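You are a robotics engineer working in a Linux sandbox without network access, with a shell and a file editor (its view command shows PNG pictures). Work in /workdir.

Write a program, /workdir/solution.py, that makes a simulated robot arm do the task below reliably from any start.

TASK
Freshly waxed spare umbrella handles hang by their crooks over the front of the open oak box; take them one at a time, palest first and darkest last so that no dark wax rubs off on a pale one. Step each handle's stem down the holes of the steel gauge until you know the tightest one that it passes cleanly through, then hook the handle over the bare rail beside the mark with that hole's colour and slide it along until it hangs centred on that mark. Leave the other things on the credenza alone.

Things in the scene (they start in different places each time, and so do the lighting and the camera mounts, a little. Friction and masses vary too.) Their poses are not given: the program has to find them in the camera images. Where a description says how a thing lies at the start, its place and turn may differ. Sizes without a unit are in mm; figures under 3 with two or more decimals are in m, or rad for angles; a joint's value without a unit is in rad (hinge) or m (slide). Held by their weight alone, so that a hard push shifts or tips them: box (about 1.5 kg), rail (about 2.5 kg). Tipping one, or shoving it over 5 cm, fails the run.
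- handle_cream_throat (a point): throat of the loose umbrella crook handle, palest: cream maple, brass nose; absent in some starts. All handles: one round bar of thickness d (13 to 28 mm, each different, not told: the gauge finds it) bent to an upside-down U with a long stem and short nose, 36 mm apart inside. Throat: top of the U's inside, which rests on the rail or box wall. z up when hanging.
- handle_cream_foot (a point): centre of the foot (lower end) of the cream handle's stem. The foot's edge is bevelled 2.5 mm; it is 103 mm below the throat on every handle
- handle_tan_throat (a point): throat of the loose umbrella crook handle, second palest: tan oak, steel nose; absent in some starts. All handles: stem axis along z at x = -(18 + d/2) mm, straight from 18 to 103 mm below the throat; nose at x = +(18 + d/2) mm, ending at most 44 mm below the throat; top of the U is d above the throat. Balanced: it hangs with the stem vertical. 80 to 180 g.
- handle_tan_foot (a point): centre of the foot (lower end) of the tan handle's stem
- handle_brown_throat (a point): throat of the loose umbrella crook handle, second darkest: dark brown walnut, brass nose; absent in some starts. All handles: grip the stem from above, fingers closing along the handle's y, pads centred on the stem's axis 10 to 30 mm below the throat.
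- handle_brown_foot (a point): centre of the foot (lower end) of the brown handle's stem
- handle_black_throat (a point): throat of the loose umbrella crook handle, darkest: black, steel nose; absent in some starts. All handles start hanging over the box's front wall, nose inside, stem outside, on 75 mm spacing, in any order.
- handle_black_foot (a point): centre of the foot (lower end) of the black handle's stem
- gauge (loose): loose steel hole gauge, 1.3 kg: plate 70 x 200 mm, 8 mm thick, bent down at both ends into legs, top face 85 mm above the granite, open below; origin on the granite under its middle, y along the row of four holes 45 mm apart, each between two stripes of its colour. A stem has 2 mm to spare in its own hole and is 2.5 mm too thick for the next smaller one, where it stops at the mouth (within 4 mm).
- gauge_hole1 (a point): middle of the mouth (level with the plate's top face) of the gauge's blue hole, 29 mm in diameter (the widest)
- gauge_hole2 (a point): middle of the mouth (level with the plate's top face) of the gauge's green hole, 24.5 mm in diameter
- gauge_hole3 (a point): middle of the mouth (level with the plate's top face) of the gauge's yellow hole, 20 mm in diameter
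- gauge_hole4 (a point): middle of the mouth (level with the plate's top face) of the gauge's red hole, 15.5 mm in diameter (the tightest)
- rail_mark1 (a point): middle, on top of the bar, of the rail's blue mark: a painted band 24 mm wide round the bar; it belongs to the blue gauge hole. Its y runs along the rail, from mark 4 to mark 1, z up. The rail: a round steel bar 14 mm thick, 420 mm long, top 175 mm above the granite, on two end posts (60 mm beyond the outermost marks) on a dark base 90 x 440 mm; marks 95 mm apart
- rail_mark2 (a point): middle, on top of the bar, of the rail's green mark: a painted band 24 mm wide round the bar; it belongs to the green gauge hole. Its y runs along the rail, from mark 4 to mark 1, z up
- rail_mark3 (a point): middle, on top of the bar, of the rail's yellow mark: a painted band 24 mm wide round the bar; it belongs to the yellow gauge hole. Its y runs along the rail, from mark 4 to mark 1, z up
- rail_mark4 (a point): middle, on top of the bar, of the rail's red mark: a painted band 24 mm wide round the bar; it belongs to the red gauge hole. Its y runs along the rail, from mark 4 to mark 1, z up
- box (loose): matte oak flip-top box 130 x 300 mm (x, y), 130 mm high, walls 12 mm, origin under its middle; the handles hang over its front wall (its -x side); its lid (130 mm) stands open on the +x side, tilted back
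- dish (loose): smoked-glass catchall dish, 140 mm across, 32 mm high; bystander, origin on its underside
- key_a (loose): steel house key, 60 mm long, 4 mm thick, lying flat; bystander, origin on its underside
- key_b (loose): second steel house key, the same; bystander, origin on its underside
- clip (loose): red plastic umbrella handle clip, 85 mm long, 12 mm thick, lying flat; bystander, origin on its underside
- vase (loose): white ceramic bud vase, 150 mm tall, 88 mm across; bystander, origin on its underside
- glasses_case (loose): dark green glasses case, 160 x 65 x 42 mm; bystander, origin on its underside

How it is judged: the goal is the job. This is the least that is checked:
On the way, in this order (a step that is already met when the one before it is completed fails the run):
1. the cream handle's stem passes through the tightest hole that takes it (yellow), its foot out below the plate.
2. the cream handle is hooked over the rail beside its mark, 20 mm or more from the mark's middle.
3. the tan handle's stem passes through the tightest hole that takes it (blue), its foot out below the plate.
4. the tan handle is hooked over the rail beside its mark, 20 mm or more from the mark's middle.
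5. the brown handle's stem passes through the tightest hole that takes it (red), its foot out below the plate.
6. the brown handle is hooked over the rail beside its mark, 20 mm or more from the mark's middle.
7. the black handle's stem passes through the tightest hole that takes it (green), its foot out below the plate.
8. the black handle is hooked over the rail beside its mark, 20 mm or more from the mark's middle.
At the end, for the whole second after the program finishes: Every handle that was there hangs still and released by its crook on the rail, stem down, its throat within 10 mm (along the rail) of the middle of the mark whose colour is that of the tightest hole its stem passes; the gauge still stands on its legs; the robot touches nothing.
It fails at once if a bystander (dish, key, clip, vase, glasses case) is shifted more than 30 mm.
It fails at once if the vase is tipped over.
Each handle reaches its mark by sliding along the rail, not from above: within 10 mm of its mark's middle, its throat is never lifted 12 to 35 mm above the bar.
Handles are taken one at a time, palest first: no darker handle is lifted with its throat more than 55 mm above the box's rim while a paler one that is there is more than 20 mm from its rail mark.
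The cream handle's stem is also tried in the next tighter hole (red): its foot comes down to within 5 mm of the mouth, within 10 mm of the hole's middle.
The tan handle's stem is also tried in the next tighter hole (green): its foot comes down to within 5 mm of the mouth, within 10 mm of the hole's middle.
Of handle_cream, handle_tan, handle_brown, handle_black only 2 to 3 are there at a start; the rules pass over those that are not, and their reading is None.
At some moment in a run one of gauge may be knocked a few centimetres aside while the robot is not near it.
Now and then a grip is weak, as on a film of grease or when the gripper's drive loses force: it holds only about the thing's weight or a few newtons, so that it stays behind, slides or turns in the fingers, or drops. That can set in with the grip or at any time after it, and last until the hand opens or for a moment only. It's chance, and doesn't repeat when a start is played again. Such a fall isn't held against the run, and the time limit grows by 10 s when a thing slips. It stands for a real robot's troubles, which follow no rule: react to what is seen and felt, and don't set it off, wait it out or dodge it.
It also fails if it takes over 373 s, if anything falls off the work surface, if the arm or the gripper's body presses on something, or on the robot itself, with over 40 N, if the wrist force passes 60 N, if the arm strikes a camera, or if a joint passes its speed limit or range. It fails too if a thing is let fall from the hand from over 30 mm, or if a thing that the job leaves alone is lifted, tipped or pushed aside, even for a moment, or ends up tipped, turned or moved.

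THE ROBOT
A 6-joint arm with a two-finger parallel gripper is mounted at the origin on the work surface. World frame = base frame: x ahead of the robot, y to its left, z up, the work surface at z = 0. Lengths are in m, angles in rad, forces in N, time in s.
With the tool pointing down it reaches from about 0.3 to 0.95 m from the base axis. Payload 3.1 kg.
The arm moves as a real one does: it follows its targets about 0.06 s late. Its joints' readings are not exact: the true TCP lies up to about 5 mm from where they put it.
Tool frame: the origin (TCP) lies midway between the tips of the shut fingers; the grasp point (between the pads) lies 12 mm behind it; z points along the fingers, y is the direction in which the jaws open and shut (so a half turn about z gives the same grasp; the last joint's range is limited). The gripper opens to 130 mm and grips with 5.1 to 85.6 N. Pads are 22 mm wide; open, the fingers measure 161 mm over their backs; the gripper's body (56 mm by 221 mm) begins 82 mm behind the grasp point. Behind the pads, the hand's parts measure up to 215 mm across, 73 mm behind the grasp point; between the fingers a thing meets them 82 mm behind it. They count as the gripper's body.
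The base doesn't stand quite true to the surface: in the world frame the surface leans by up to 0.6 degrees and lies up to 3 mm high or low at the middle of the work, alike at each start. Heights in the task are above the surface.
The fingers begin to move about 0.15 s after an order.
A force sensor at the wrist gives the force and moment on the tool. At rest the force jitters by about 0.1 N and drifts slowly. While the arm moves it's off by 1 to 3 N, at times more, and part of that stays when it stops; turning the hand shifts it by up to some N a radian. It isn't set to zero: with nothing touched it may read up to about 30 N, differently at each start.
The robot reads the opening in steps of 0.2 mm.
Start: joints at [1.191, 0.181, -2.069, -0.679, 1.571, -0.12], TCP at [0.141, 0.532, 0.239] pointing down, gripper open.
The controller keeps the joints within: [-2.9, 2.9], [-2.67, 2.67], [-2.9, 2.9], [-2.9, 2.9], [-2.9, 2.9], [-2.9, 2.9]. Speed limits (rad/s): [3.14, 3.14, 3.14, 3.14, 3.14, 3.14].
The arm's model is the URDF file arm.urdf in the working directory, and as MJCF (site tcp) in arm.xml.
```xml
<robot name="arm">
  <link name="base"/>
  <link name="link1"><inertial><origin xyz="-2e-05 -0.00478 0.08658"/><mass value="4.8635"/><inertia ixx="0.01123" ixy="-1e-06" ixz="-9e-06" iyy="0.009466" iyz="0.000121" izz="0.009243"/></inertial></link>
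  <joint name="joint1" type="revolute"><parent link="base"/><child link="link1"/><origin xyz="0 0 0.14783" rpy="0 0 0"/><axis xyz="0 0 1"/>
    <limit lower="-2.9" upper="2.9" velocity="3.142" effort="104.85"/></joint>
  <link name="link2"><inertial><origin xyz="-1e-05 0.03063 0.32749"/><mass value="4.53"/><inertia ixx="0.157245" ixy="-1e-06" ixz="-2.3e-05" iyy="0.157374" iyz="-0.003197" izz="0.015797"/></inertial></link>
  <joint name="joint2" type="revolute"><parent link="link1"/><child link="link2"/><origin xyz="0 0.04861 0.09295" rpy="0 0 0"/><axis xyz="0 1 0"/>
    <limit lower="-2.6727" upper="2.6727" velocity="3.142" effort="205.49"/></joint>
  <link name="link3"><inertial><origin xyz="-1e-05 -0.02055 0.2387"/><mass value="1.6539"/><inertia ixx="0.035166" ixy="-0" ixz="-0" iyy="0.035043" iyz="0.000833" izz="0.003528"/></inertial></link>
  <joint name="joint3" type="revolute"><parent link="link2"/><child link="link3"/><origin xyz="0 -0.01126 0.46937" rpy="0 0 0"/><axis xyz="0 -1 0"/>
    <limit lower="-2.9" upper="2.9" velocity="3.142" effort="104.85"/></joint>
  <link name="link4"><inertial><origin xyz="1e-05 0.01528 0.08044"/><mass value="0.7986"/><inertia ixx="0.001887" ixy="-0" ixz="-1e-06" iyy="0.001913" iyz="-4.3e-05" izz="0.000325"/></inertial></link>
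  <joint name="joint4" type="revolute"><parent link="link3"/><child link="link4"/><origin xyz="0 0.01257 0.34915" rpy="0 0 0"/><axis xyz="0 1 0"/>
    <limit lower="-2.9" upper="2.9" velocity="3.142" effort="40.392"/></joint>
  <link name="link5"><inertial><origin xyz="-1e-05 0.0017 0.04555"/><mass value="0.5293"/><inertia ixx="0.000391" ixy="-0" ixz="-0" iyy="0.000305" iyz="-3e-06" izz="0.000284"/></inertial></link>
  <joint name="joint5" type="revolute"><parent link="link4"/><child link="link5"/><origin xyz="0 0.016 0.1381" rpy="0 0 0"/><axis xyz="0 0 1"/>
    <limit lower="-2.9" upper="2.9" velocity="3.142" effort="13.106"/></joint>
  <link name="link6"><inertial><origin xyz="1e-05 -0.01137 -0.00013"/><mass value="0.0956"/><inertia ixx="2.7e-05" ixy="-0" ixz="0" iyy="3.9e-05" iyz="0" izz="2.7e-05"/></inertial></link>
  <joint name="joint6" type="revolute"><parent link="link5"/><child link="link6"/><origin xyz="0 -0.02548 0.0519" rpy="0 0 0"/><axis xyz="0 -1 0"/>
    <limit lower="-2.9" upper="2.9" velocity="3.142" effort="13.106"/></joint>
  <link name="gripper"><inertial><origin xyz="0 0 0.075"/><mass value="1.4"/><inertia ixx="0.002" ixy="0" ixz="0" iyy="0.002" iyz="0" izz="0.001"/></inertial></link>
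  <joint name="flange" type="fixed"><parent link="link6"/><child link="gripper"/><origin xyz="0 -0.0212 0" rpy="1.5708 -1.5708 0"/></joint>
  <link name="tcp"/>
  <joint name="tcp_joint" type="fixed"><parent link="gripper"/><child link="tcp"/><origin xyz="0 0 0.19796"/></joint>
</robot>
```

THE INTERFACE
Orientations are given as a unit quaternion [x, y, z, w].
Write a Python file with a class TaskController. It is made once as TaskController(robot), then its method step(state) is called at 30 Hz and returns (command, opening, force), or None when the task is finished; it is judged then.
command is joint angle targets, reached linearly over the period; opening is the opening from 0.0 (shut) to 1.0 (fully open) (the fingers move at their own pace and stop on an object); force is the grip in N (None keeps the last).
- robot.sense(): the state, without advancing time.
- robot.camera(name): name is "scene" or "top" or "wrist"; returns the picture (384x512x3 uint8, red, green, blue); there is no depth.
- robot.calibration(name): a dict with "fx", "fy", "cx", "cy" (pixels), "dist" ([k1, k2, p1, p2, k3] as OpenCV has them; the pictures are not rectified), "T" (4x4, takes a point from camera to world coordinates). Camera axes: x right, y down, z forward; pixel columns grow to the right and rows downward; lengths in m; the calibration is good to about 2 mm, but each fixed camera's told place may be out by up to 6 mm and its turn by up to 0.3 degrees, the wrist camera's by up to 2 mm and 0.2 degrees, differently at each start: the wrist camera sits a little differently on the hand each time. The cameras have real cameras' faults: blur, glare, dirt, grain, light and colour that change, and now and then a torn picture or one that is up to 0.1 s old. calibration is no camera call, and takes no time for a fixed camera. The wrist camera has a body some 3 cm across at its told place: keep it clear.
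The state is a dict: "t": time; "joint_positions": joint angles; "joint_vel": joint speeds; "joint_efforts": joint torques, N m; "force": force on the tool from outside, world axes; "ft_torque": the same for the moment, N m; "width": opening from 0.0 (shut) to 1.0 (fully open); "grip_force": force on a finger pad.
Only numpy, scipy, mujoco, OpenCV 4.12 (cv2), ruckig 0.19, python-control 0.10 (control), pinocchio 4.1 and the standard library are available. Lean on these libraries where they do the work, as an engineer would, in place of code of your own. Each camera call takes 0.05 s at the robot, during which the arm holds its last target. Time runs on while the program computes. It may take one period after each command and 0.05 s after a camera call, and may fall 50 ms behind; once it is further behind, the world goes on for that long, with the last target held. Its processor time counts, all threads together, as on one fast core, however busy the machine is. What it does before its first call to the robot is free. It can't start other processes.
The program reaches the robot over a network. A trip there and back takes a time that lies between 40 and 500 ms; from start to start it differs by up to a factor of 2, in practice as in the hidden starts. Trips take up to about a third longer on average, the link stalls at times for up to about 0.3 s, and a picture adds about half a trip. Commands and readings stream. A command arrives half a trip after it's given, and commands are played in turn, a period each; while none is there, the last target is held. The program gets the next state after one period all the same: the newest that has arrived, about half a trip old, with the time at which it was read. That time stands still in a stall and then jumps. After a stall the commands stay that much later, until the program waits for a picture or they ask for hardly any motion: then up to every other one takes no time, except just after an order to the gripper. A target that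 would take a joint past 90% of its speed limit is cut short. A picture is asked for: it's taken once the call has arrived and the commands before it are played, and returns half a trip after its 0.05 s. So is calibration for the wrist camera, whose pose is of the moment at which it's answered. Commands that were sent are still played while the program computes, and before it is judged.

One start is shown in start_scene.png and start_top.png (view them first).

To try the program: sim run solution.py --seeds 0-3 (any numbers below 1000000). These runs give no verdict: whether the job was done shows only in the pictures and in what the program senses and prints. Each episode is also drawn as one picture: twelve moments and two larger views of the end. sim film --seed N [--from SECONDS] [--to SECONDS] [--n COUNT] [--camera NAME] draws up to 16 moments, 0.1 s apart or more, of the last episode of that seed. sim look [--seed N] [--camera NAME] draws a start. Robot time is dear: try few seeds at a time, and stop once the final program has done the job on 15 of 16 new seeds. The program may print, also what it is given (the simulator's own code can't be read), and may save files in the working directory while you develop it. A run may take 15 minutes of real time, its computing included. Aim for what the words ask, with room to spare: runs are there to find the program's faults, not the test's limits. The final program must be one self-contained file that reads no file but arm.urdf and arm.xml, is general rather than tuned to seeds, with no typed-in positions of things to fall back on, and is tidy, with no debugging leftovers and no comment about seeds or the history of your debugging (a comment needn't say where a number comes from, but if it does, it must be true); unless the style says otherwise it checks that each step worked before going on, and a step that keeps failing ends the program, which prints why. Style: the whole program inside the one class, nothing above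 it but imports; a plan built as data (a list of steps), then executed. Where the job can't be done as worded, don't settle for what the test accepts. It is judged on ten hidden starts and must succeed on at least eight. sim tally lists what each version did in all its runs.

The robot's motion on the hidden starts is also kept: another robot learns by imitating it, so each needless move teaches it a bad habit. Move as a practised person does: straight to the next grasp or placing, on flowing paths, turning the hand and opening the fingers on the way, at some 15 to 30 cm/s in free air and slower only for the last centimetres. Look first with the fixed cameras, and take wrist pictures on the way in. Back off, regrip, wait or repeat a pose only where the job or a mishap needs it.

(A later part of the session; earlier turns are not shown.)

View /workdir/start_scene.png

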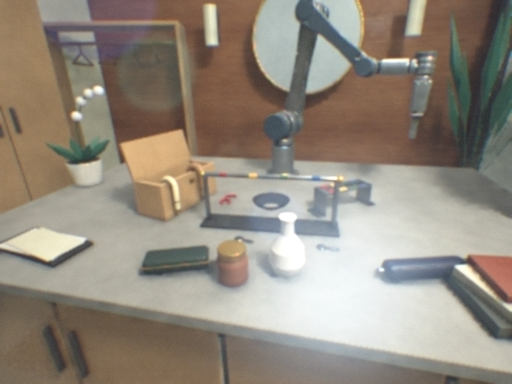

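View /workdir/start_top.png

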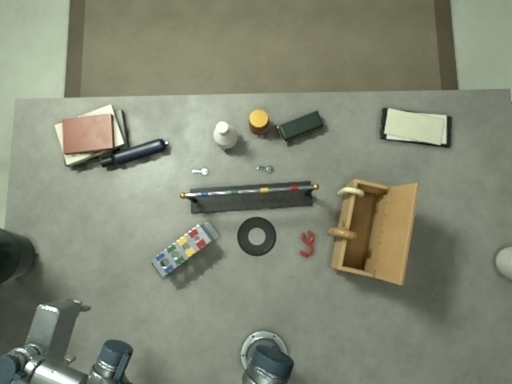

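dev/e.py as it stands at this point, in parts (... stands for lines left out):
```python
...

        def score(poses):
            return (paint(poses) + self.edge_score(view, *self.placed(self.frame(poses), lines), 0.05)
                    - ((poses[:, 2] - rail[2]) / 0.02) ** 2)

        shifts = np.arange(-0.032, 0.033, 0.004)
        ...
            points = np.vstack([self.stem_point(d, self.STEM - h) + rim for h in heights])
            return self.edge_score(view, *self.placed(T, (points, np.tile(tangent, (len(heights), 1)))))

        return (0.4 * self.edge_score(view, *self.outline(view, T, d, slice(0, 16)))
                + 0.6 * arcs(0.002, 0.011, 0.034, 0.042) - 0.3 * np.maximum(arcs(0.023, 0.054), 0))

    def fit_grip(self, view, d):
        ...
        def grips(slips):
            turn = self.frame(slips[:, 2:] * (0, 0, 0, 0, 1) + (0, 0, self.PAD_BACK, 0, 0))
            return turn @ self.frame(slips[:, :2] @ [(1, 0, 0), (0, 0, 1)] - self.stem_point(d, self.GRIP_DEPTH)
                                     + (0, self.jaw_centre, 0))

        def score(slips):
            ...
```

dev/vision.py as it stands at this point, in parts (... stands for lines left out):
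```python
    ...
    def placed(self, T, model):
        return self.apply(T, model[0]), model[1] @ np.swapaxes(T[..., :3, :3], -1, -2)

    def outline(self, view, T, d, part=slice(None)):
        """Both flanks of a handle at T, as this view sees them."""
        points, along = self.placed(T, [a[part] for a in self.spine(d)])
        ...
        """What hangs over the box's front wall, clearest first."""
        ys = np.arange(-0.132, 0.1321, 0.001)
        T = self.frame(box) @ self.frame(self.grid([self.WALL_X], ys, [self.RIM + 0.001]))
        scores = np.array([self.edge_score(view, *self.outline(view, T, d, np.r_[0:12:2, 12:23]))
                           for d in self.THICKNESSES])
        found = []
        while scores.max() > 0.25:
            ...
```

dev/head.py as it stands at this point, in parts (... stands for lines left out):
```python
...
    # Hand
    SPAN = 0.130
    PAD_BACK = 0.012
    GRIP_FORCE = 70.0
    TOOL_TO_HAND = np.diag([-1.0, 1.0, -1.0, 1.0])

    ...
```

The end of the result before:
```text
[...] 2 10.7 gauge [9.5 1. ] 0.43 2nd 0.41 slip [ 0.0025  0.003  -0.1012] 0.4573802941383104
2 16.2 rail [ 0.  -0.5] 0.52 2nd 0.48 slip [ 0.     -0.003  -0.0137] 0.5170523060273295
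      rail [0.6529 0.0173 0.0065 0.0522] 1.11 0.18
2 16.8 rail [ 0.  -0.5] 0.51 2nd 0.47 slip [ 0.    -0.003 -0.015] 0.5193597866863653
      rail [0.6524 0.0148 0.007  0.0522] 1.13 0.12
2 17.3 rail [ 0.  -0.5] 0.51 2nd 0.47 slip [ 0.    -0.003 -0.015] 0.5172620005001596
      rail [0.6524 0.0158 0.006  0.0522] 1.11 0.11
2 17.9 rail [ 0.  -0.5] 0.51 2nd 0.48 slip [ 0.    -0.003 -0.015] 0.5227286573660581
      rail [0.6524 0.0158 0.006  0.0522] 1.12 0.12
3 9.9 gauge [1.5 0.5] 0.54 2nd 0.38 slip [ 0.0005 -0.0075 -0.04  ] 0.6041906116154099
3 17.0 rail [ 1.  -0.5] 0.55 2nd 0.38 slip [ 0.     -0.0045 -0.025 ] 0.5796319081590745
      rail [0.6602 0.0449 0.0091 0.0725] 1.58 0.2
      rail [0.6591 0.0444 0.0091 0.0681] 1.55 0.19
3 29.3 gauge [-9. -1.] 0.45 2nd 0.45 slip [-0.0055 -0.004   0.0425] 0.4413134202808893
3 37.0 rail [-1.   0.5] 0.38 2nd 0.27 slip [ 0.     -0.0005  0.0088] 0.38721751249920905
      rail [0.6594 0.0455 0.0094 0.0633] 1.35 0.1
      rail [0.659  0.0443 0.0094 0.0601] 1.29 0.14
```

```bash
cd /workdir; cat > dev/b.py <<'E'
from u import *
import sys
from scipy.optimize import minimize
from scipy.special import logsumexp
s=ctl();F=[];X=np.arange(-.025,.0251,.0005)
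a=np.linspace(-1.3,1.3,8)
for seed in sys.argv[1:]:
    last=-9
    for v in views(s,seed):
        if v.t-last<1: last=v.t;continue
        last=v.t
        if not v.h or (seed=='1' and v.t>31): continue
        d=v.h.d;G=s.frame(-s.stem_point(d,.029));sh=s.grid([0],np.arange(-.003,.0031,.00025))
        y=sh[s.edge_score(v,*s.outline(v,v.hand@s.frame(sh)@G,d,slice(0,7)),.05).argmax(),1];print(seed,y*1000,end='; ')
        T=v.hand@s.frame(s.grid(X,[y]))@G
        rim,tg=d/2*np.c_[-np.cos(a),np.sin(a),0*a],np.c_[np.sin(a),np.cos(a),0*a]
        f=[s.edge_score(v,*s.placed(T,(s.stem_point(d,.103-h)+rim,tg))) for h in(-.028,-.014,.002,.011,.023,.034,.042,.054,.07)]
        f+=[s.edge_score(v,*s.outline(v,T@s.frame([0,0,z]),d,slice(0,3))) for z in(-.04,0,.021)]
        F.append(np.array(f).T)
F=np.array(F);near=abs(X)<.0021;far=abs(X)>.004
def marg(w): S=F@w;return S[:,near].max(1)-S[:,far].max(1)
w=minimize(lambda w:np.mean(logsumexp((F@w)[:,near|far],1)-logsumexp((F@w)[:,near],1))+.003*w@w,np.zeros(F.shape[2])).x;w/=w[w>0].sum()
print();print(w);print(marg(w))
for w in([-.15,0,.15,.15,-.15,.15,.15,-.15,0,-.15,.2,.2],[-.12,-.12,.15,.15,-.12,.15,.15,-.12,-.12,0,.2,.2]):print(marg(np.array(w)),(F@np.array(w))[:,near].max(1))
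E
python dev/b.py 0 1 2 3
```

```text
0 0.25000000000000283; 0 2.6020852139652106e-15; 0 -0.49999999999999784; 0 0.500000000000003; 1 -0.9999999999999983; 1 -1.2499999999999984; 1 -1.2499999999999984; 2 -0.2499999999999976; 2 -0.7499999999999981; 3 -0.2499999999999976; 3 -0.49999999999999784; 3 -0.2499999999999976; 3 1.500000000000004; 
[ 0.0217 -0.0659  0.1995  0.1158 -0.084   0.1642  0.196   0.0305  0.0496  0.0158  0.0738  0.1329]
[0.1253 0.1693 0.0938 0.0961 0.0591 0.0832 0.1059 0.1987 0.1787 0.2691 0.1626 0.0365 0.1074]
[ 0.0378  0.2201 -0.1229  0.1632  0.0833  0.1366  0.0663  0.09    0.2033  0.2198  0.257  -0.1432  0.1763] [0.3904 0.5098 0.3115 0.4265 0.3446 0.3446 0.3432 0.4256 0.5047 0.5467 0.6085 0.3369 0.3599]
[ 0.0727  0.2142  0.0531  0.1211  0.0439  0.1244  0.0765  0.1837  0.1507  0.3093  0.2301 -0.0597  0.088 ] [0.3624 0.4803 0.3614 0.42   0.3165 0.3576 0.3376 0.445  0.4516 0.575  0.622  0.3864 0.3478]
```

```bash
cd /workdir; cat > dev/e.py <<'E'
from ed import *
rep(V,'''(0.4 * self.edge_score(view, *self.outline(view, T, d, slice(0, 16)))
                + 0.6 * arcs(0.002, 0.011, 0.034, 0.042) - 0.3 * np.maximum(arcs(0.023, 0.054), 0))''','''(0.35 * self.edge_score(view, *self.outline(view, T, d, slice(0, 12)))
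                + 0.65 * arcs(0.002, 0.011, 0.034, 0.042) - 0.2 * np.maximum(arcs(-0.014, 0.023), 0))''')
rep(V,"/ 0.02) ** 2","/ 0.008) ** 2")
rep(V,"+ (0, self.jaw_centre, 0))","+ (0, np.mean(self.jaw_offsets), 0))")
rep(V,"self.outline(view, T, d, np.r_[0:12:2, 12:23]))\n                           for","self.outline(view, T, d)) for")
rep(V,"part=slice(None)):","part=np.r_[0:12:2, 12:23]):")
rep(C,"        self.handles = []\n","        self.handles = []\n        self.held = None\n        self.faltered = False\n        self.jaw_offsets = [0.0]\n")
rep(C,"        try:\n            next","""        self.faltered |= self.weak()
        try:
            next""")
rep(C,'''handle.name, handle.hole, handle.in_sight = f"handle {i + 1}", None, i == 0''','''handle.name, handle.in_sight = f"handle {i + 1}", i == 0
            handle.hole, handle.on_rail = None, False
        self.rail[2] = self.box[2]''')
setdef(C,'take','''
    def take(self, handle):
        """Grips the handle's stem where it hangs."""
        self.opening = handle.d + self.JAW_ROOM
        if not handle.in_sight and not (yield from self.look_for(handle)):
            return "it does not hang where it did", self.recover, self.take
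        handle.in_sight, handle.doubted = False, False
        handle.grip = self.frame(-self.stem_point(handle.d, self.GRIP_DEPTH + self.PAD_BACK))
        grasp = self.hand_for(handle, self.hanging(handle))
        yield from self.travel((self.raised(grasp, 0.075), self.FAST, 0.03), (grasp, self.NEAR, 0))
        if not (yield from self.close(handle, handle.d)):
            return "the fingers did not close firmly on the stem", self.take
        felt = self.width() + self.PAD_GIVE
        handle.grip[0, 3] += (felt - handle.d) / 2
        handle.d = felt
''')
setdef(C,'measure','''
    def measure(self, handle):
        """Steps the stem down the gauge, from the hole that the fingers suggest until one stops it."""
        likely = self.likely_hole(handle)
        yield from self.travel(*self.route(self.over_hole(handle, likely, 0.055)))
        view = yield from self.wrist_view()
        if not self.grip_is_good(view, handle):
            return *self.regrip(), self.measure
        gauge, match = self.fit_edges(view, self.gauge_edges(), self.find_gauge(view)[0], np.array([0.02, 0.02, 0.02, 0.1]))
        self.note("gauge", gauge, match)
        if match < 0.5:
            return "the gauge is not seen from close by", self.measure
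        self.gauge = gauge
        passed, way_out = None, []
        for hole in range(len(self.HOLE_SIZE))[likely:likely + 2]:
            mouth = self.over_hole(handle, hole, 0)
            yield from self.travel(*way_out, (self.raised(mouth, 0.014), self.NEAR, 0.008),
                                   (self.raised(mouth, 0.004), self.NEAR, 0))
            stopped = yield from self.lower(mouth[2], 0.018, *((0.014, 1.0) if hole == likely else (0.009, 0.25)))
            self.note("hole", hole, stopped, (self.hand()[:3, 3] - mouth[:3]) * 1000)
            if stopped:
                break
            passed = hole
            way_out = [(self.raised(self.pose, 0.032), self.NEAR, 0.008)]
        if passed != likely or self.faltered or self.lost():
            if handle.doubted or self.lost():
                return *self.regrip(), self.measure
            handle.doubted = True
            return "the reading is in doubt", self.measure
        handle.hole = passed
        print(f"{handle.name}: the tightest hole it passes is {self.COLOURS[passed]}")
''')
setdef(C,'hook','''
    def hook(self, handle):
        """Lowers the crook onto the bare bar beside its mark."""
        beside = self.beside_mark(handle.hole)
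        yield from self.travel(*self.route(self.over_bar(handle, beside)))
        view = yield from self.wrist_view()
        if not self.grip_is_good(view, handle):
            return *self.regrip(), self.measure, self.hook
        if not self.track_rail(view):
            return "the rail is not seen from close by", self.hook
        handle.on_rail, handle.y = True, beside
        seat = self.hand_for(handle, self.hanging(handle))
        yield from self.travel((self.raised(seat, 0.08), self.FAST, 0.04), (self.raised(seat, 0.006), 0.2, 0))
        touched = yield from self.lower(seat[2], 0.01, 0.009, 0.05)
        self.note("seat", touched, (self.hand()[:3, 3] - seat[:3]) * 1000)
        if not touched or self.faltered or abs(self.hand()[2, 3] - seat[2]) > 0.004:
            if not self.grip_is_good((yield from self.wrist_view()), handle):
                return self.regrip()
        if not touched:
            return "the crook did not meet the bar", self.hook
''')
setdef(C,'release','''
    def release(self, handle):
        """Lets go, rises, and sees that the handle hangs on its mark."""
        yield from self.let_go()
        mark = handle.y = self.MARK_Y[handle.hole]
        if not (yield from self.look_for(handle)):
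            return "it does not hang on the rail", self.recover, self.take, self.hook, self.slide, self.release
        self.note("hung", handle.y - mark)
        if abs(handle.y - mark) > 0.006:
            return "it hangs off the middle of its mark", self.take, self.slide, self.release

    # ------------------------------------------------------------------ mishaps

    def regrip(self):
        """What went wrong with the grip, and the actions that lead to a good one."""
        if self.lost():
            self.held = None
            return "it has slipped out of the fingers", self.recover, self.take
        return "it is not held truly", self.set_down, self.take

    def set_down(self, handle):
        """Hangs a handle that has slipped in the fingers on the bare bar, so that it can be gripped afresh."""
        beside = self.beside_mark(self.likely_hole(handle))
        yield from self.travel(*self.route(self.over_bar(handle, beside)))
        view = yield from self.wrist_view()
        if not self.lost():
            self.grip_is_good(view, handle)
            self.track_rail(view)
            handle.on_rail, handle.y = True, beside
            yield from self.hang_askew(handle)
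        if self.lost():
            self.held = None
            return "it has slipped out of the fingers", self.recover
        yield from self.let_go()

    def hang_askew(self, handle):
        """Leans the hand against the handle's turn, and brings the bar in through the crook's opening."""
        turn = np.arctan2(handle.grip[0, 2], handle.grip[0, 0])
        left = turn - np.clip(turn, -0.3, 0.6)
        around_bar = (self.hanging(handle) @ self.frame([0, 0, -self.BAR_RADIUS, 0, left])
                      @ self.frame([0, 0, self.CROOK]))
        centred = self.hand_for(handle, around_bar)
        outside = self.hand_for(handle, around_bar @ self.frame([0, 0, 0.05]))
        over = np.r_[outside[:2], max(outside[2], self.pose[2]), outside[3:]]
        yield from self.travel((over, self.NEAR, 0.01), (outside, self.NEAR, 0.005), (centred, 0.05, 0))
        touched = yield from self.lower(centred[2], 0.03, 0.009, 0.05)
        self.note("askew", turn, touched, (self.hand()[:3, 3] - centred[:3]) * 1000)

    def recover(self, handle):
        self.opening = handle.d + self.JAW_ROOM
        self.fixed_view("top"), self.fixed_view("scene")
        if not (yield from self.look_for(handle)):
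            self.fixed_view("top"), self.fixed_view("scene")
            return ("dropped",)

    # ------------------------------------------------------------------ fingers

    def close(self, handle, expected):
        """Shuts the fingers; True if they hold firmly at about the expected width, else they open again."""
        before, self.opening = self.opening, 0.0
        yield from self.until(lambda: self.state["grip_force"] > self.GRIP_FORCE / 2 or self.width() < 0.004, 1.8)
        yield from self.wait(0.1)
        self.note("grip", self.width(), self.state["grip_force"], expected)
        self.held, self.faltered = handle, False
        if abs(self.width() - expected) < 0.005 and not self.weak():
            return True
        self.held, self.opening = None, before
        yield from self.until(lambda: self.width() > before - 0.005, 1.8)
        return False

    def let_go(self):
        gripped = self.width()
        self.held, self.opening = None, gripped + self.JAW_ROOM
        yield from self.until(lambda: self.width() > gripped + 0.006, 2.0)

    def lost(self):
        return self.held is not None and self.width() < self.held.d / 2

    def weak(self):
        return self.held is not None and self.state["grip_force"] < self.GRIP_FORCE / 2
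''')
setdef(C,'check_grip','''
    def track_rail(self, view):
        rail, clarity = self.fit_rail(view, self.rail)
        self.note("rail", rail, clarity)
        if clarity > 0.15:
            self.rail = rail
        return clarity > 0.15

    def look_for(self, handle):
        """Looks down at where the handle last hung; True, with its place brought up to date, if it is there."""
        yield from self.travel(*self.route(self.over_bar(handle, handle.y) if handle.on_rail
                                           else self.over_box(handle.y / 2)))
        for _ in range(3):
            if handle.on_rail:
                view = yield from self.wrist_view()
                self.track_rail(view)
                places = self.grid(handle.y + np.arange(-0.05, 0.0501, 0.001), np.arange(-0.15, 0.16, 0.05))
                T = self.on_bar(places[:, 0]) @ self.frame(places[:, 1:] * (0, 0, 0, 0, 1))
                scores = self.edge_score(view, *self.outline(view, T, handle.d))
                self.note("on bar", places[scores.argmax()], scores.max())
                ys = [places[scores.argmax(), 0]] if scores.max() > 0.25 else []
            else:
                ys = [h.y for h in (yield from self.look_at_box()) if abs(h.y - handle.y) < 0.04]
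            if ys:
                handle.y, handle.in_sight = ys[0], True
                return True
        return False

    def grip_is_good(self, view, handle):
        """True if the handle is held firmly and as it was gripped. If it has moved, notes how it sits now."""
        self.faltered = False
        if self.lost():
            return False
        handle.grip[1, 3] = 0
        shifts = self.grid(np.arange(-0.016, 0.0161, 0.0005), np.arange(-0.003, 0.0031, 0.0005))
        scores = self.stem_score(view, view.hand @ self.frame(shifts) @ handle.grip, handle.d)
        i = np.argmax(scores + 0.04 * (np.abs(shifts[:, 0]) < 0.0016))
        self.note("held", shifts[i] * 1000, scores[i], scores.max(), self.width(), self.state["grip_force"])
        if abs(shifts[i, 0]) < 0.003 and scores[i] > 0.22:
            self.jaw_offsets += [shifts[i, 1]] * 3
            handle.grip[1, 3] = np.mean(self.jaw_offsets)
            return not self.weak()
        grip, score = self.fit_grip(view, handle.d)
        if score > 0.22:
            handle.grip = grip
        return False
''')
setdef(C,'on_bar','''
    def on_bar(self, y):
        """A handle hanging at y on the bar, its nose towards the robot."""
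        along = self.frame(np.multiply.outer(y, (0, 1, 0)) + (0, 0, self.BAR_TOP))
        return self.frame(self.rail) @ along @ self.turn_against(self.rail, self.rail[:2])

    def hanging(self, handle):
        return self.on_bar(handle.y) if handle.on_rail else self.on_wall(handle.y)

    def likely_hole(self, handle):
        return max(0, int(np.sum(self.HOLE_SIZE > handle.d)) - 1)

    def beside_mark(self, mark):
        """A place on the bare bar next to a mark, on the side away from the nearer post."""
        return self.MARK_Y[mark] - 0.033 * np.sign(self.MARK_Y[mark])

    def over_bar(self, handle, y):
        pose = self.pose_of(self.on_bar(y) @ self.frame(self.stem_point(handle.d, 0)))
        pose[2] = self.CARRY_Z + self.sag()
        return pose

    def sag(self):
        """How much lower than usual the held handle reaches."""
        if self.held is None:
            return 0.0
        lowest = self.apply(self.held.grip, self.spine(self.held.d)[0])[:, 2].min()
        return max(0.0, self.GRIP_DEPTH + self.PAD_BACK - self.STEM - lowest)
''')
setdef(C,'facing_base','''
    def turn_against(self, pose, direction):
        """No turn or a half turn: whichever sets the pose's x axis against this direction."""
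        return self.frame([0, 0, 0, np.pi * (self.frame(pose)[:2, 0] @ direction > 0)])
''')
rep(C,"foot = self.facing_base(foot, -self.frame(self.pose)[:2, 0] if there else self.gauge)","foot = foot @ self.turn_against(self.gauge, -self.frame(self.pose)[:2, 0] if there else self.gauge[:2])")
rep(C,"z = self.CARRY_Z if by_rail else self.CARRY_Z - 0.04","z = self.CARRY_Z + self.sag() - (0 if by_rail else 0.04)")
rep(C,"return [(goal, self.NEAR, 0)]","return [(goal, self.FAST, 0)]")
rep(C,'''        for tick in range(max((len(share) for _, share in moves), default=0)):
            self.pose = start + sum(move * share[min(tick, len(share) - 1)] for move, share in moves)
            yield
''','''        tick, pace = -1.0, 1.0
        while tick < max((len(share) for _, share in moves), default=0) - 1:
            if self.lost():
                pace -= 0.1
                if pace < 0.05 or tick < 0:
                    return
            tick += pace
            self.pose = start + sum(move * np.interp(tick, np.arange(len(share)), share) for move, share in moves)
            yield
''')
rep(C,'''`blend` left to go."""''','''`blend` left to go.

        It brakes to a stop if the handle in the hand is lost.
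        """''')
rep(C,"            z = self.hand()[2, 3]\n","            if self.lost():\n                break\n            z = self.hand()[2, 3]\n")
rep(H,"    GRIP_FORCE","    PAD_GIVE = 0.001\n    JAW_ROOM = 0.034\n    GRIP_FORCE")
rep(C,"        self.note(found)\n","        self.note([round(f[1],2) for f in found.values()])\n")
E
python dev/e.py; time dev/run.sh 1,4-10 || true
```

```text
seed 1: ran (42.48 s, 0.88 s of it while the program computed)
  peaks (forces smoothed over 0.04 s; joint_speed as a share of its limit): {'wrist_N': 18.95, 'joint_speed': 0.62}
  printed:
      0.1 [0.65, 0.34, 0.37]
      4.4 box [ 0.495  -0.2316  0.0051  4.8342] 0.8654
      4.4 [([ -0.043 ,   0.0165,   0.7163, 159.    , 147.    , 130.    ]), ([  0.04  ,   0.0255,   0.5023, 121.    ,  92.    ,  67.    ])]
      6.5 grip 0.017 69.9948 0.0165
      9.6 held [-1.5 -1.5] 0.4888 0.4888 0.017 69.9952
      9.6 gauge [0.3877 0.2867 0.0072 4.2016] 0.89
      12.1 hole 2 False [  0.0139  -0.0058 -16.1093]
      14.4 hole 3 True [ 0.8963  0.8182 -2.7347]
    handle 1: the tightest hole it passes is yellow
      17.1 held [-0.5 -1.5] 0.3964 0.3964 0.017 69.9967
      17.1 rail [0.626  0.113  0.0066 6.2398] 1.6001
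      19.1 seat True [ 0.6447  0.0276 -0.1774]
      21.8 rail [0.626  0.1125 0.0081 6.2318] 1.5451
      21.8 on bar [-0.0445 -0.15  ] 0.5957
      21.8 hung 0.003
      23.9 box [ 0.4948 -0.2309  0.0047  4.8315] 0.9182
      23.9 [([  0.038 ,   0.0225,   0.4949, 131.    , 101.    ,  76.    ]), ([  0.131 ,   0.0255,   0.254 , 104.    ,  93.    ,  87.    ])]
      25.9 grip 0.0261 69.9701 0.0255
      29.1 held [ 0. -1.] 0.5321 0.5321 0.0261 69.9835
      29.1 gauge [0.3878 0.2866 0.0069 4.2042] 0.8173
      31.6 hole 0 False [  0.0159  -0.0165 -16.1114]
      34.1 hole 1 True [ 0.9566  0.8596 -3.0157]
    handle 2: the tightest hole it passes is blue
      36.3 held [ 0. -1.] 0.4399 0.4399 0.0261 69.9919
      36.3 rail [0.6255 0.1135 0.0086 6.2078] 0.4687
      38.5 seat True [ 0.4263  0.3021 -1.5451]
      41.0 rail [0.6255 0.113  0.0081 6.1958] 0.4544
      41.0 on bar [ 0.1415 -0.15  ] 0.5175
      41.0 hung -0.001
    Done: every handle hangs on its mark.
seed 4: ran (69.38 s, 2.51 s of it while the program computed)
  peaks (forces smoothed over 0.04 s; joint_speed as a share of its limit): {'wrist_N': 14.69, 'joint_speed': 0.6}
  printed:
      0.1 [0.63, 0.36, 0.38]
      4.6 box [ 0.4172 -0.3395  0.0024  3.6889] 0.8558
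      4.6 [([-0.114 ,  0.021 ,  0.6425, 46.    , 48.    , 45.    ]), ([  0.118 ,   0.018 ,   0.6416, 217.    , 238.    , 225.    ]), ([  0.04  ,   0.0255,   0.5708, 180.    , 151.    , 111.    ])]
      6.8 grip 0.0168 69.9661 0.018
      10.9 held [-1.5 -0.5] 0.5219 0.5219 0.0168 69.9758
      10.9 gauge [0.3856 0.3508 0.0061 4.3208] 0.9208
      13.3 hole 2 False [ -0.0012  -0.0433 -16.1353]
      15.7 hole 3 True [ 0.2925  0.4363 -3.9823]
    handle 1: the tightest hole it passes is yellow
      18.9 held [-1.  0.] 0.499 0.499 0.0168 70.0066
      18.9 rail [ 0.6805 -0.0039  0.0049  0.1087] 1.8459
      21.0 seat True [ 0.5465 -0.2087 -1.4976]
      23.5 rail [ 0.68   -0.0049  0.0059  0.1087] 1.65
      23.5 on bar [-0.0495  0.    ] 0.4994
      23.5 hung -0.002
      25.6 box [ 0.4177 -0.3391  0.0024  3.6906] 0.8818
      25.6 [([-0.114 ,  0.0225,  0.6704, 51.    , 53.    , 51.    ]), ([  0.039 ,   0.0255,   0.6313, 192.    , 161.    , 121.    ])]
      27.6 grip 0.0258 69.9973 0.0255
      31.3 held [-10.   0.] 0.4743 0.4743 0.0261 69.9982
      31.3 slip [0.     0.0005 0.1688] 0.6309
    31.3 s, measure (handle 2): it is not held truly
      33.8 held [0.5 0. ] 0.4438 0.4438 0.0261 69.9979
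      33.8 rail [ 0.6805 -0.0034  0.0059  0.1007] 0.6253
      38.0 askew 0.1688 True [  0.4658   0.0257 -12.6573]
      39.8 rail [ 0.6795 -0.0049  0.0059  0.1087] 0.6604
      39.8 on bar [ 0.1095 -0.1   ] 0.5325
      41.7 grip 0.0261 70.0001 0.0268
      44.4 held [12.5  1. ] 0.3029 0.3029 0.0261 70.0001
      44.4 slip [-0.0005  0.014  -0.2725] 0.3854
    44.4 s, measure (handle 2): it is not held truly
      46.8 held [-5.  0.] 0.4094 0.4094 0.0261 70.0002
      46.8 slip [-0.0055 -0.0015 -0.2887] 0.4944
      46.8 rail [ 0.677  -0.0024  0.0059  0.1047] 0.2973
      50.2 askew -0.2887 True [ 0.4913 -0.0313 -2.9489]
      51.8 rail [ 0.675  -0.0039  0.0054  0.1487] 0.7579
      51.8 on bar [ 0.1105 -0.1   ] 0.4758
      53.7 grip 0.0261 69.9824 0.0271
      56.4 held [8.5 0.5] 0.4267 0.4267 0.0261 70.0475
      56.4 slip [-0.001   0.01   -0.2425] 0.4369
    56.4 s, measure (handle 2): it is not held truly
      58.8 held [-11.5  -2.5] 0.363 0.363 0.0261 70.0472
      58.8 slip [ 0.     -0.0015 -0.085 ] 0.4832
      58.8 rail [ 0.675  -0.0039  0.0054  0.1327] 0.6553
      61.7 askew -0.085 True [ 0.479  -0.05   -1.9884]
      63.2 rail [ 0.6745 -0.0044  0.0059  0.1407] 0.7055
      63.2 on bar [ 0.1095 -0.05  ] 0.5174
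      65.1 grip 0.0261 69.9976 0.0271
      67.8 held [12.5 -1. ] 0.296 0.296 0.0261 69.9972
      67.8 slip [ 0.003  -0.0015 -0.2975] 0.4397
    67.8 s, measure (handle 2): it is not held truly
    Stopped: measure (handle 2) cannot be done: it is not held truly
seed 5: ran (46.29 s, 0.89 s of it while the program computed)
  peaks (forces smoothed over 0.04 s; joint_speed as a share of its limit): {'wrist_N': 24.0, 'joint_speed': 0.34}
  printed:
      0.1 [0.64, 0.34, 0.39]
      5.2 box [ 0.3744 -0.3795  0.0034  3.7304] 0.8899
      5.2 [([  0.042 ,   0.018 ,   0.7462, 170.    , 175.    , 155.    ]), ([ -0.033 ,   0.027 ,   0.5457, 121.    , 102.    ,  78.    ])]
      7.3 grip 0.017 69.826 0.018
      10.9 held [0.5 0.5] 0.4394 0.4394 0.017 69.8452
      10.9 gauge [0.3839 0.2407 0.0057 0.5919] 0.9038
      13.5 hole 2 False [ -0.0014   0.0184 -16.3434]
      16.1 hole 3 True [ 2.0011  0.8995 -3.8692]
    handle 1: the tightest hole it passes is yellow
      18.9 held [1. 0.] 0.5185 0.5185 0.017 69.9669
      18.9 rail [ 0.6854 -0.0456  0.0059  0.0917] 1.9211
      21.1 seat True [ 0.5526  0.0869 -1.8856]
      23.9 rail [ 0.6854 -0.0471  0.0069  0.0917] 1.5467
      23.9 on bar [-0.0485  0.    ] 0.6832
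      23.9 hung -0.001
      26.2 box [ 0.3744 -0.3793  0.0036  3.7325] 0.9182
      26.2 [([ -0.034 ,   0.024 ,   0.5581, 121.    , 102.    ,  78.    ])]
      28.3 grip 0.0261 69.9971 0.027
      31.9 held [1. 0.] 0.5403 0.5403 0.0261 70.0009
      31.9 gauge [0.4477 0.2259 0.0051 0.593 ] 0.9135
      34.9 hole 0 False [  0.1573   0.3397 -16.3138]
      37.2 hole 1 True [ 0.849   0.7663 -2.1083]
    handle 2: the tightest hole it passes is blue
      39.8 held [1.5 0. ] 0.3846 0.3887 0.0261 70.015
      39.8 rail [ 0.6849 -0.0441  0.0069  0.0797] 0.5329
      42.1 seat True [ 0.5011  0.2864 -1.698 ]
      44.9 rail [ 0.6844 -0.0456  0.0069  0.0757] 0.5381
      44.9 on bar [ 0.1425 -0.15  ] 0.5938
      44.9 hung 0.0
    Done: every handle hangs on its mark.
seed 6: ran (78.89 s, 1.64 s of it while the program computed)
  peaks (forces smoothed over 0.04 s; joint_speed as a share of its limit): {'wrist_N': 20.39, 'joint_speed': 0.56}
  printed:
      0.1 [0.64, 0.32, 0.42]
      5.1 box [ 0.4795 -0.3889  0.0052  4.3583] 0.8818
      5.1 [([ 0.043,  0.021,  0.595, 29.   , 32.   , 33.   ]), ([ -0.111 ,   0.018 ,   0.5846, 172.    , 172.    , 154.    ]), ([ 0.11  ,  0.0135,  0.452 , 67.    , 40.    , 35.    ])]
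      7.3 grip 0.017 69.9854 0.018
      11.4 held [-0.5  0. ] 0.4855 0.4855 0.017 69.9941
      11.4 gauge [0.5606 0.4116 0.0096 1.1578] 0.9712
      14.1 hole 2 False [  0.0195  -0.0191 -16.3425]
      16.7 hole 3 True [ 0.8038  0.7908 -3.5829]
    handle 1: the tightest hole it passes is yellow
      19.3 held [0. 0.] 0.4313 0.4313 0.017 70.0236
      19.3 rail [0.5364 0.0457 0.0067 0.0899] 1.0113
      21.5 seat True [ 0.6762 -0.0706 -0.3674]
      24.3 rail [0.5364 0.0447 0.0077 0.0859] 1.2691
      24.3 on bar [-0.0495  0.1   ] 0.5765
      24.3 hung -0.002
      26.4 box [ 0.4798 -0.3884  0.005   4.3587] 0.8636
      26.4 [([ 0.043 ,  0.0225,  0.732 , 68.    , 68.    , 76.    ]), ([ 0.109 ,  0.0135,  0.4536, 80.    , 54.    , 54.    ])]
      28.5 grip 0.0123 69.9985 0.0135
      32.8 held [-3.5  1.5] 0.5285 0.5285 0.0125 69.9898
      32.8 slip [-0.008   0.0165 -0.0112] 0.4167
    32.8 s, measure (handle 2): it is not held truly
      35.9 held [-1.  1.] 0.4184 0.4184 0.0125 69.9901
      35.9 rail [0.5369 0.0462 0.0077 0.0979] 0.8265
      38.0 askew -0.0112 True [ 2.2254 -0.4273  5.5751]
      39.8 rail [0.5374 0.0452 0.0082 0.0819] 0.8636
      39.8 on bar [-0.1105 -0.15  ] 0.5909
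      41.8 grip 0.0125 69.9676 0.0133
      45.1 held [-1.5  0. ] 0.5337 0.5391 0.0125 69.9664
      45.1 gauge [0.5607 0.4111 0.0092 1.1575] 0.9231
      47.7 hole 3 False [ -0.0924  -0.5846 -16.0649]
    handle 2: the tightest hole it passes is red
      50.7 held [-1.5  0. ] 0.4071 0.4079 0.0125 69.9681
      50.7 rail [0.5364 0.0457 0.0087 0.1059] 0.7473
      52.7 seat True [ 0.4465 -0.3825 -0.0673]
      55.4 rail [0.5389 0.0447 0.0092 0.0699] 0.705
      55.4 on bar [-0.1455 -0.1   ] 0.5582
      55.4 hung -0.003
      57.3 box [ 0.4798 -0.3884  0.0049  4.3591] 0.9646
      57.3 [([ 0.043 ,  0.021 ,  0.6737, 35.    , 37.    , 37.    ])]
      59.5 grip 0.0215 69.977 0.021
      63.8 held [1. 1.] 0.5302 0.5302 0.0215 69.9881
      63.8 gauge [0.5604 0.4109 0.0091 1.157 ] 0.9135
      66.4 hole 1 False [ -0.0183   0.0439 -16.567 ]
      69.1 hole 2 True [ 0.6069  0.9422 -3.8671]
    handle 3: the tightest hole it passes is green
      71.7 held [1.  0.5] 0.4404 0.4404 0.0215 70.0229
      71.7 rail [0.5374 0.0462 0.0107 0.0899] 1.0142
      74.3 seat True [ 0.4958  0.0902 -5.0075]
      74.7 held [1.5 0.5] 0.4798 0.4798 0.0215 69.913
      77.4 rail [0.5379 0.0447 0.0122 0.0859] 1.0132
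      77.4 on bar [ 0.0475 -0.05  ] 0.4681
      77.4 hung 0.0
    Done: every handle hangs on its mark.
seed 7: ran (104.57 s, 2.38 s of it while the program computed)
  peaks (forces smoothed over 0.04 s; joint_speed as a share of its limit): {'wrist_N': 23.22, 'joint_speed': 0.46}
  printed:
      0.1 [0.64, 0.31, 0.41]
      4.7 box [ 0.484  -0.3481  0.0047  4.0417] 0.7778
      4.7 [([  0.115 ,   0.018 ,   0.6461, 171.    , 159.    , 137.    ]), ([-0.11  ,  0.021 ,  0.5761, 29.    , 32.    , 35.    ]), ([ -0.037 ,   0.0255,   0.521 , 140.    , 110.    ,  80.    ])]
      6.9 grip 0.017 69.9946 0.018
      11.1 held [0. 0.] 0.4712 0.4712 0.017 69.9965
      11.1 gauge [0.5173 0.3529 0.0074 2.8098] 0.9406
      13.8 hole 2 False [  0.0148  -0.0212 -16.5773]
      16.2 hole 3 True [ 1.5396 -0.6649 -2.7034]
    handle 1: the tightest hole it passes is yellow
      18.9 held [ 0.  -0.5] 0.5723 0.5723 0.017 69.9956
      18.9 rail [0.6061 0.0024 0.0062 0.1089] 1.5571
      21.1 seat True [ 0.578  -0.2573 -0.9238]
      23.5 rail [0.6061 0.0014 0.0082 0.1009] 1.5577
      23.5 on bar [-0.0495 -0.05  ] 0.782
      23.5 hung -0.002
      25.4 box [ 0.4839 -0.3477  0.005   4.0416] 0.8
      25.4 [([-0.11  ,  0.021 ,  0.5776, 31.    , 34.    , 36.    ]), ([ -0.036 ,   0.024 ,   0.5151, 150.    , 116.    ,  85.    ])]
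      27.5 grip 0.0261 69.9278 0.0255
      31.1 held [ 0.5 -0.5] 0.4951 0.4951 0.0261 69.942
      31.1 gauge [0.5109 0.3546 0.0091 2.8517] 0.4078
    31.1 s, measure (handle 2): the gauge is not seen from close by
      31.6 held [ 0.  -0.5] 0.5221 0.5221 0.0261 69.9419
      31.6 gauge [ 0.4324  0.4379 -0.0102  1.2338] 0.5294
      36.4 hole 0 False [  0.0035   0.0051 -16.1078]
      40.0 hole 1 False [  0.0241  -0.0197 -16.127 ]
    40.0 s, measure (handle 2): the reading is in doubt
      41.4 held [0. 0.] 0.5939 0.5939 0.0261 69.9417
      41.4 gauge [0.4636 0.3679 0.0083 2.8088] 0.9623
      46.4 hole 0 False [  0.0403  -0.0038 -16.3177]
      48.9 hole 1 True [ 0.9003  0.5094 -3.8239]
    handle 2: the tightest hole it passes is blue
      51.2 held [ 0. -1.] 0.6086 0.6086 0.0261 69.9528
      51.2 rail [0.6061 0.0029 0.0082 0.0889] 0.5342
      53.3 seat True [ 0.5875  0.3906 -1.7188]
      55.8 rail [0.6056 0.0034 0.0082 0.1009] 0.5141
      55.8 on bar [ 0.1475 -0.1   ] 0.6256
      55.8 hung 0.005
      58.3 box [ 0.4839 -0.348   0.0051  4.041 ] 0.9091
      58.3 [([-0.11  ,  0.021 ,  0.6455, 28.    , 32.    , 34.    ])]
      60.4 grip 0.0215 69.9883 0.021
      64.1 held [1.5 0. ] 0.5491 0.5527 0.0215 69.9976
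      64.1 gauge [0.4628 0.3699 0.0089 2.8094] 0.9604
      66.6 hole 1 False [  0.3198  -0.2514 -16.1168]
      68.9 hole 2 True [ 1.2821 -0.9142 -3.4305]
    handle 3: the tightest hole it passes is green
      71.6 held [11.  1.] 0.4067 0.4067 0.0215 70.0181
      71.6 slip [ 0.0005  0.013  -0.145 ] 0.4151
    71.6 s, hook (handle 3): it is not held truly
      72.0 held [0. 0.] 0.4044 0.4209 0.0215 70.0181
      72.0 rail [0.6066 0.0019 0.0087 0.0969] 1.0088
      74.4 askew -0.145 True [ 1.5051 -0.3754  3.2939]
      76.0 rail [0.6066 0.0019 0.0092 0.0969] 0.9862
      76.0 on bar [ 0.0125 -0.15  ] 0.516
      77.9 grip 0.0215 69.9945 0.0225
      80.7 held [7. 1.] 0.3863 0.3863 0.0215 69.9956
      80.7 slip [-0.0015  0.007  -0.1   ] 0.4778
    80.7 s, measure (handle 3): it is not held truly
      83.4 held [11.5  0. ] 0.38 0.38 0.0215 69.9957
      83.4 slip [ 0.0055  0.01   -0.1762] 0.4151
      83.4 rail [0.6071 0.0029 0.0092 0.0969] 0.9008
      86.0 askew -0.1762 True [ 1.9816 -0.4112  5.3649]
      87.6 rail [0.6071 0.0024 0.0097 0.1009] 0.9244
      87.6 on bar [ 0.0135 -0.1   ] 0.4772
      89.4 grip 0.0215 69.9984 0.0225
      92.3 held [ 0.5 -1. ] 0.5423 0.5423 0.0215 70.064
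      92.3 gauge [0.4609 0.3698 0.0088 2.8104] 0.9412
      94.8 hole 1 False [  0.3801  -0.1619 -16.2005]
      96.2 hole 2 True [1.469 2.707 7.345]
    handle 3: the tightest hole it passes is green
      98.8 held [-0.5 -0.5] 0.3399 0.3681 0.0215 70.0218
      98.8 rail [0.6071 0.0029 0.0097 0.0969] 1.1883
      100.4 seat True [ 0.8409 -0.0146  4.3894]
      100.7 held [ 1.5 -0.5] 0.3644 0.3644 0.0215 69.9123
      103.2 rail [0.6066 0.0019 0.0092 0.0969] 1.2528
      103.2 on bar [ 0.0435 -0.15  ] 0.5051
      103.2 hung -0.004
    Done: every handle hangs on its mark.
seed 8: ran (94.29 s, 3.14 s of it while the program computed)
  peaks (forces smoothed over 0.04 s; joint_speed as a share of its limit): {'wrist_N': 21.79, 'joint_speed': 0.62}
  printed:
      0.1 [0.61, 0.31, 0.35]
      4.6 box [ 0.4422 -0.2622  0.0048  4.5386] 0.8909
      4.6 [([  0.034 ,   0.018 ,   0.7882, 200.    , 238.    , 223.    ]), ([ -0.038,   0.027,   0.514, 170.   , 142.   , 109.   ])]
      6.6 grip 0.017 69.99 0.018
      9.9 held [-16.  -1.] 0.3794 0.3794 0.017 69.9855
      9.9 slip [-0.002  -0.0015  0.2788] 0.5427
    9.9 s, measure (handle 1): it is not held truly
      12.7 held [-0.5  0. ] 0.6035 0.6035 0.017 69.9878
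      12.7 rail [ 0.6359  0.0415  0.0063 -0.0118] 1.2348
      16.8 askew 0.2788 True [  0.3478  -0.0242 -12.0911]
      18.4 rail [ 0.6354  0.041   0.0073 -0.0198] 1.3517
      18.4 on bar [-0.0135 -0.1   ] 0.6994
      20.3 grip 0.017 69.9985 0.018
      23.2 held [ 8.5 -3. ] 0.2975 0.2975 0.017 69.999
      23.2 slip [-0.0005 -0.017  -0.1037] 0.3157
    23.2 s, measure (handle 1): it is not held truly
      25.8 held [ 6.5 -1.5] 0.4656 0.4656 0.017 69.9989
      25.8 slip [-0.0005 -0.0285 -0.195 ] 0.3868
      25.8 rail [ 0.6354  0.0405  0.0073 -0.0158] 1.6217
      31.6 askew -0.195 False [  0.0057  -0.0552 -28.0011]
      33.2 rail [ 0.6364  0.0405  0.0078 -0.0118] 1.4717
      33.2 on bar [-0.0145  0.1   ] 0.7615
      35.1 grip 0.017 69.9934 0.018
      38.0 held [-5.  -0.5] 0.4548 0.4548 0.017 69.9968
      38.0 slip [0.     0.0035 0.0788] 0.4859
    38.0 s, measure (handle 1): it is not held truly
      40.7 held [0. 0.] 0.5902 0.5902 0.017 69.9967
      40.7 rail [ 0.6354  0.0405  0.0078 -0.0158] 1.4061
      44.3 askew 0.0788 True [ 0.9367 -0.0698 -9.77  ]
      46.0 rail [ 0.6359  0.0405  0.0078 -0.0198] 1.4858
      46.0 on bar [-0.0145 -0.05  ] 0.7563
      47.8 grip 0.017 69.9997 0.018
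      50.7 held [ 1.5 -0.5] 0.4206 0.4206 0.017 69.9987
      50.7 gauge [0.4426 0.3461 0.0077 2.9686] 0.9519
      53.4 hole 2 False [  0.6755  -0.3153 -16.1587]
      55.4 hole 3 True [ 0.7922 -0.1451 -0.0118]
    handle 1: the tightest hole it passes is yellow
      58.1 held [1.5 0. ] 0.3843 0.3979 0.017 69.9998
      58.1 rail [ 0.6344  0.0405  0.0083 -0.0278] 1.4718
      60.1 seat True [ 0.8388 -0.0688 -0.1148]
      62.6 rail [ 0.6354  0.039   0.0093 -0.0358] 1.6244
      62.6 on bar [-0.0485  0.    ] 0.7651
      62.6 hung -0.001
      64.6 box [ 0.4418 -0.2618  0.0045  4.5389] 0.9636
      64.6 [([ -0.038 ,   0.027 ,   0.6185, 170.    , 142.    , 108.    ])]
      66.7 grip 0.0261 69.9231 0.027
      69.6 held [-0.5  1.5] 0.427 0.4426 0.0261 70.0127
      69.6 gauge [0.4407 0.3456 0.0079 2.977 ] 0.8365
      72.0 hole 0 True [ 1.0492  0.8512 -1.7062]
    72.0 s, measure (handle 2): the reading is in doubt
      73.1 held [-0.5  1. ] 0.4317 0.459 0.0261 70.015
      73.1 gauge [0.4411 0.3461 0.0088 2.9734] 0.8462
      75.6 hole 0 True [ 0.9559  0.7941 -2.6024]
    75.6 s, measure (handle 2): it is not held truly
      77.9 held [-15.5  -1. ] 0.2989 0.2989 0.0261 70.0153
      77.9 slip [-0.0015  0.      0.1538] 0.4297
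      77.9 rail [ 0.6349  0.0415  0.0098 -0.0478] 0.4676
      82.1 askew 0.1538 True [  0.4414   0.1452 -13.2041]
      83.7 rail [ 0.6334  0.04    0.0098 -0.0318] 0.7277
      83.7 on bar [ 0.1125 -0.15  ] 0.5224
      85.5 grip 0.0261 69.9508 0.0271
      88.0 held [1.5 1. ] 0.2664 0.3023 0.0261 69.9854
      88.0 gauge [0.4403 0.3462 0.0083 2.9764] 0.9519
      89.9 hole 0 True [4.4267 0.2661 8.2474]
    89.9 s, measure (handle 2): the reading is in doubt
      91.0 held [1.5 1. ] 0.2638 0.2921 0.0261 69.9801
      91.0 gauge [0.441  0.3462 0.0087 2.9717] 0.9615
      92.9 hole 0 True [4.0274 0.5849 8.0108]
    92.9 s, measure (handle 2): it is not held truly
    Stopped: measure (handle 2) cannot be done: it is not held truly
seed 9: ran (47.37 s, 2.1 s of it while the program computed)
  peaks (forces smoothed over 0.04 s; joint_speed as a share of its limit): {'wrist_N': 9.53, 'joint_speed': 0.61}
  printed:
      0.1 [0.63, 0.22, 0.4]
      4.6 box [ 0.5476 -0.321   0.0049  4.4289] 0.8491
      4.6 [([-0.039 ,  0.021 ,  0.6796, 28.    , 28.    , 32.    ]), ([ -0.108,   0.027,   0.491, 122.   ,  92.   ,  67.   ]), ([ 0.04  ,  0.0135,  0.4859, 62.    , 42.    , 52.    ])]
      6.7 grip 0.0261 69.8498 0.027
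      10.1 held [-5.  0.] 0.4983 0.4983 0.0261 69.8584
      10.1 slip [-0.0055 -0.009  -0.04  ] 0.5142
    10.1 s, measure (handle 1): it is not held truly
      12.3 held [7.  1.5] 0.3279 0.3279 0.0261 69.8577
      12.3 slip [-0.0005  0.0065 -0.0075] 0.306
      12.3 rail [0.6603 0.0301 0.0059 0.0044] 1.0471
      15.2 askew -0.0075 True [ 0.8467  0.1133 -3.345 ]
      16.8 rail [0.6623 0.0291 0.0064 0.0244] 0.984
      16.8 on bar [0.1105 0.    ] 0.4998
      18.7 grip 0.0261 69.8936 0.0271
      21.3 held [-5.5  0. ] 0.4957 0.4957 0.0261 69.9172
      21.3 slip [0.    0.004 0.095] 0.515
    21.3 s, measure (handle 1): it is not held truly
      23.7 held [1.5 0.5] 0.2722 0.2989 0.0261 69.9171
      23.7 rail [0.6608 0.0296 0.0064 0.0044] 0.7606
      27.2 askew 0.095 True [ 0.5755  0.1742 -9.912 ]
      28.9 rail [0.6613 0.0296 0.0069 0.0204] 1.0349
      28.9 on bar [ 0.1105 -0.1   ] 0.4221
      30.7 grip 0.0261 69.916 0.0271
      33.2 held [-4.5  1. ] 0.2814 0.2814 0.0261 69.9249
      33.2 slip [-0.0125 -0.0285 -0.1   ] 0.3586
    33.2 s, measure (handle 1): it is not held truly
      35.6 held [4. 3.] 0.1007 0.1007 0.0261 69.9247
      35.6 slip [-0.006  -0.004  -0.3162] 0.3024
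      35.6 rail [0.6558 0.0311 0.0074 0.0324] 0.7521
      39.6 askew -0.3162 True [ 0.7811  0.0661 -4.9776]
      41.2 rail [0.6548 0.0306 0.0084 0.0444] 0.9774
      41.2 on bar [ 0.1115 -0.1   ] 0.5442
      43.0 grip 0.0261 69.9265 0.0271
      45.6 held [-12.   1.] 0.3787 0.3787 0.0261 69.9984
      45.6 slip [0.     0.0025 0.305 ] 0.5479
    45.6 s, measure (handle 1): it is not held truly
    Stopped: measure (handle 1) cannot be done: it is not held truly
seed 10: ran (61.9 s, 1.18 s of it while the program computed)
  peaks (forces smoothed over 0.04 s; joint_speed as a share of its limit): {'wrist_N': 15.71, 'joint_speed': 0.48}
  printed:
      0.1 [0.61, 0.27, 0.41]
      4.6 box [ 0.4339 -0.3192  0.0034  3.7667] 0.8529
      4.6 [([ 0.115 ,  0.021 ,  0.6284, 35.    , 33.    , 30.    ]), ([ -0.033 ,   0.027 ,   0.6247, 158.    , 125.    ,  94.    ]), ([ 0.039 ,  0.0135,  0.3939, 83.    , 50.    , 41.    ])]
      6.8 grip 0.0261 70.0004 0.027
      10.5 held [ 0.  -1.5] 0.5567 0.5567 0.0261 70.0041
      10.5 gauge [0.4995 0.3184 0.0046 5.3067] 0.8824
      12.9 hole 0 False [  0.1703  -0.691  -16.0833]
      15.0 hole 1 True [1.6277 0.7336 1.0557]
    handle 1: the tightest hole it passes is blue
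      17.3 held [ 0.  -1.5] 0.4305 0.4305 0.0261 70.0018
      17.3 rail [ 0.6329 -0.062   0.0049  0.0185] 1.3628
      19.3 seat True [ 0.6529 -0.0477 -0.2154]
      21.9 rail [ 0.6334 -0.062   0.0059  0.0105] 0.7908
      21.9 on bar [0.1455 0.05  ] 0.6212
      21.9 hung 0.003
      24.2 box [ 0.434  -0.3191  0.003   3.7668] 0.9204
      24.2 [([ 0.039 ,  0.0135,  0.5281, 86.    , 53.    , 43.    ]), ([ 0.117 ,  0.018 ,  0.5111, 46.    , 44.    , 42.    ])]
      26.2 grip 0.0123 69.9186 0.0135
      30.0 held [ 1. -1.] 0.4577 0.4577 0.0123 69.9358
      30.0 gauge [0.4989 0.3176 0.0073 5.3098] 0.9135
      32.5 hole 3 False [  0.084   -0.1175 -16.1031]
    handle 2: the tightest hole it passes is red
      35.6 held [ 0.5 -0.5] 0.55 0.55 0.0123 69.9368
      35.6 rail [ 0.6344 -0.062   0.0059  0.0345] 1.3813
      37.9 seat True [ 0.4929 -0.5292 -2.55  ]
      40.4 rail [ 0.6339 -0.0625  0.0054  0.0225] 1.1385
      40.4 on bar [-0.1465 -0.05  ] 0.6397
      40.4 hung -0.004
      42.0 box [ 0.4342 -0.3187  0.0029  3.77  ] 0.8991
      42.0 [([ 0.114 ,  0.021 ,  0.5741, 41.    , 39.    , 37.    ])]
      44.0 grip 0.0215 69.9834 0.021
      48.1 held [ 0.5 -1. ] 0.5978 0.5978 0.0215 69.9907
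      48.1 gauge [0.4986 0.318  0.0056 5.3082] 0.8942
      50.6 hole 1 False [  0.1825  -0.2936 -16.1159]
      53.0 hole 2 True [ 1.147  -0.8805 -3.2571]
    handle 3: the tightest hole it passes is green
      55.7 held [ 0. -1.] 0.6121 0.6121 0.0215 69.9893
      55.7 rail [ 0.6344 -0.061   0.0059  0.0265] 0.9253
      57.9 seat True [ 0.4754 -0.3875 -2.1836]
      60.5 rail [ 0.6339 -0.062   0.0064  0.0225] 0.9577
      60.5 on bar [ 0.0415 -0.1   ] 0.6688
      60.5 hung -0.006
    Done: every handle hangs on its mark.
seed 1 drawn, picture: /workdir/pics/film_25_1.png
seed 4 drawn, picture: /workdir/pics/film_25_4.png
seed 5 drawn, picture: /workdir/pics/film_25_5.png
seed 6 drawn, picture: /workdir/pics/film_25_6.png
seed 7 drawn, picture: /workdir/pics/film_25_7.png
seed 8 drawn, picture: /workdir/pics/film_25_8.png
seed 9 drawn, picture: /workdir/pics/film_25_9.png
seed 10 drawn, picture: /workdir/pics/film_25_10.png
8 run

real	9m55.149s
user	0m0.132s
sys	0m0.062s
```

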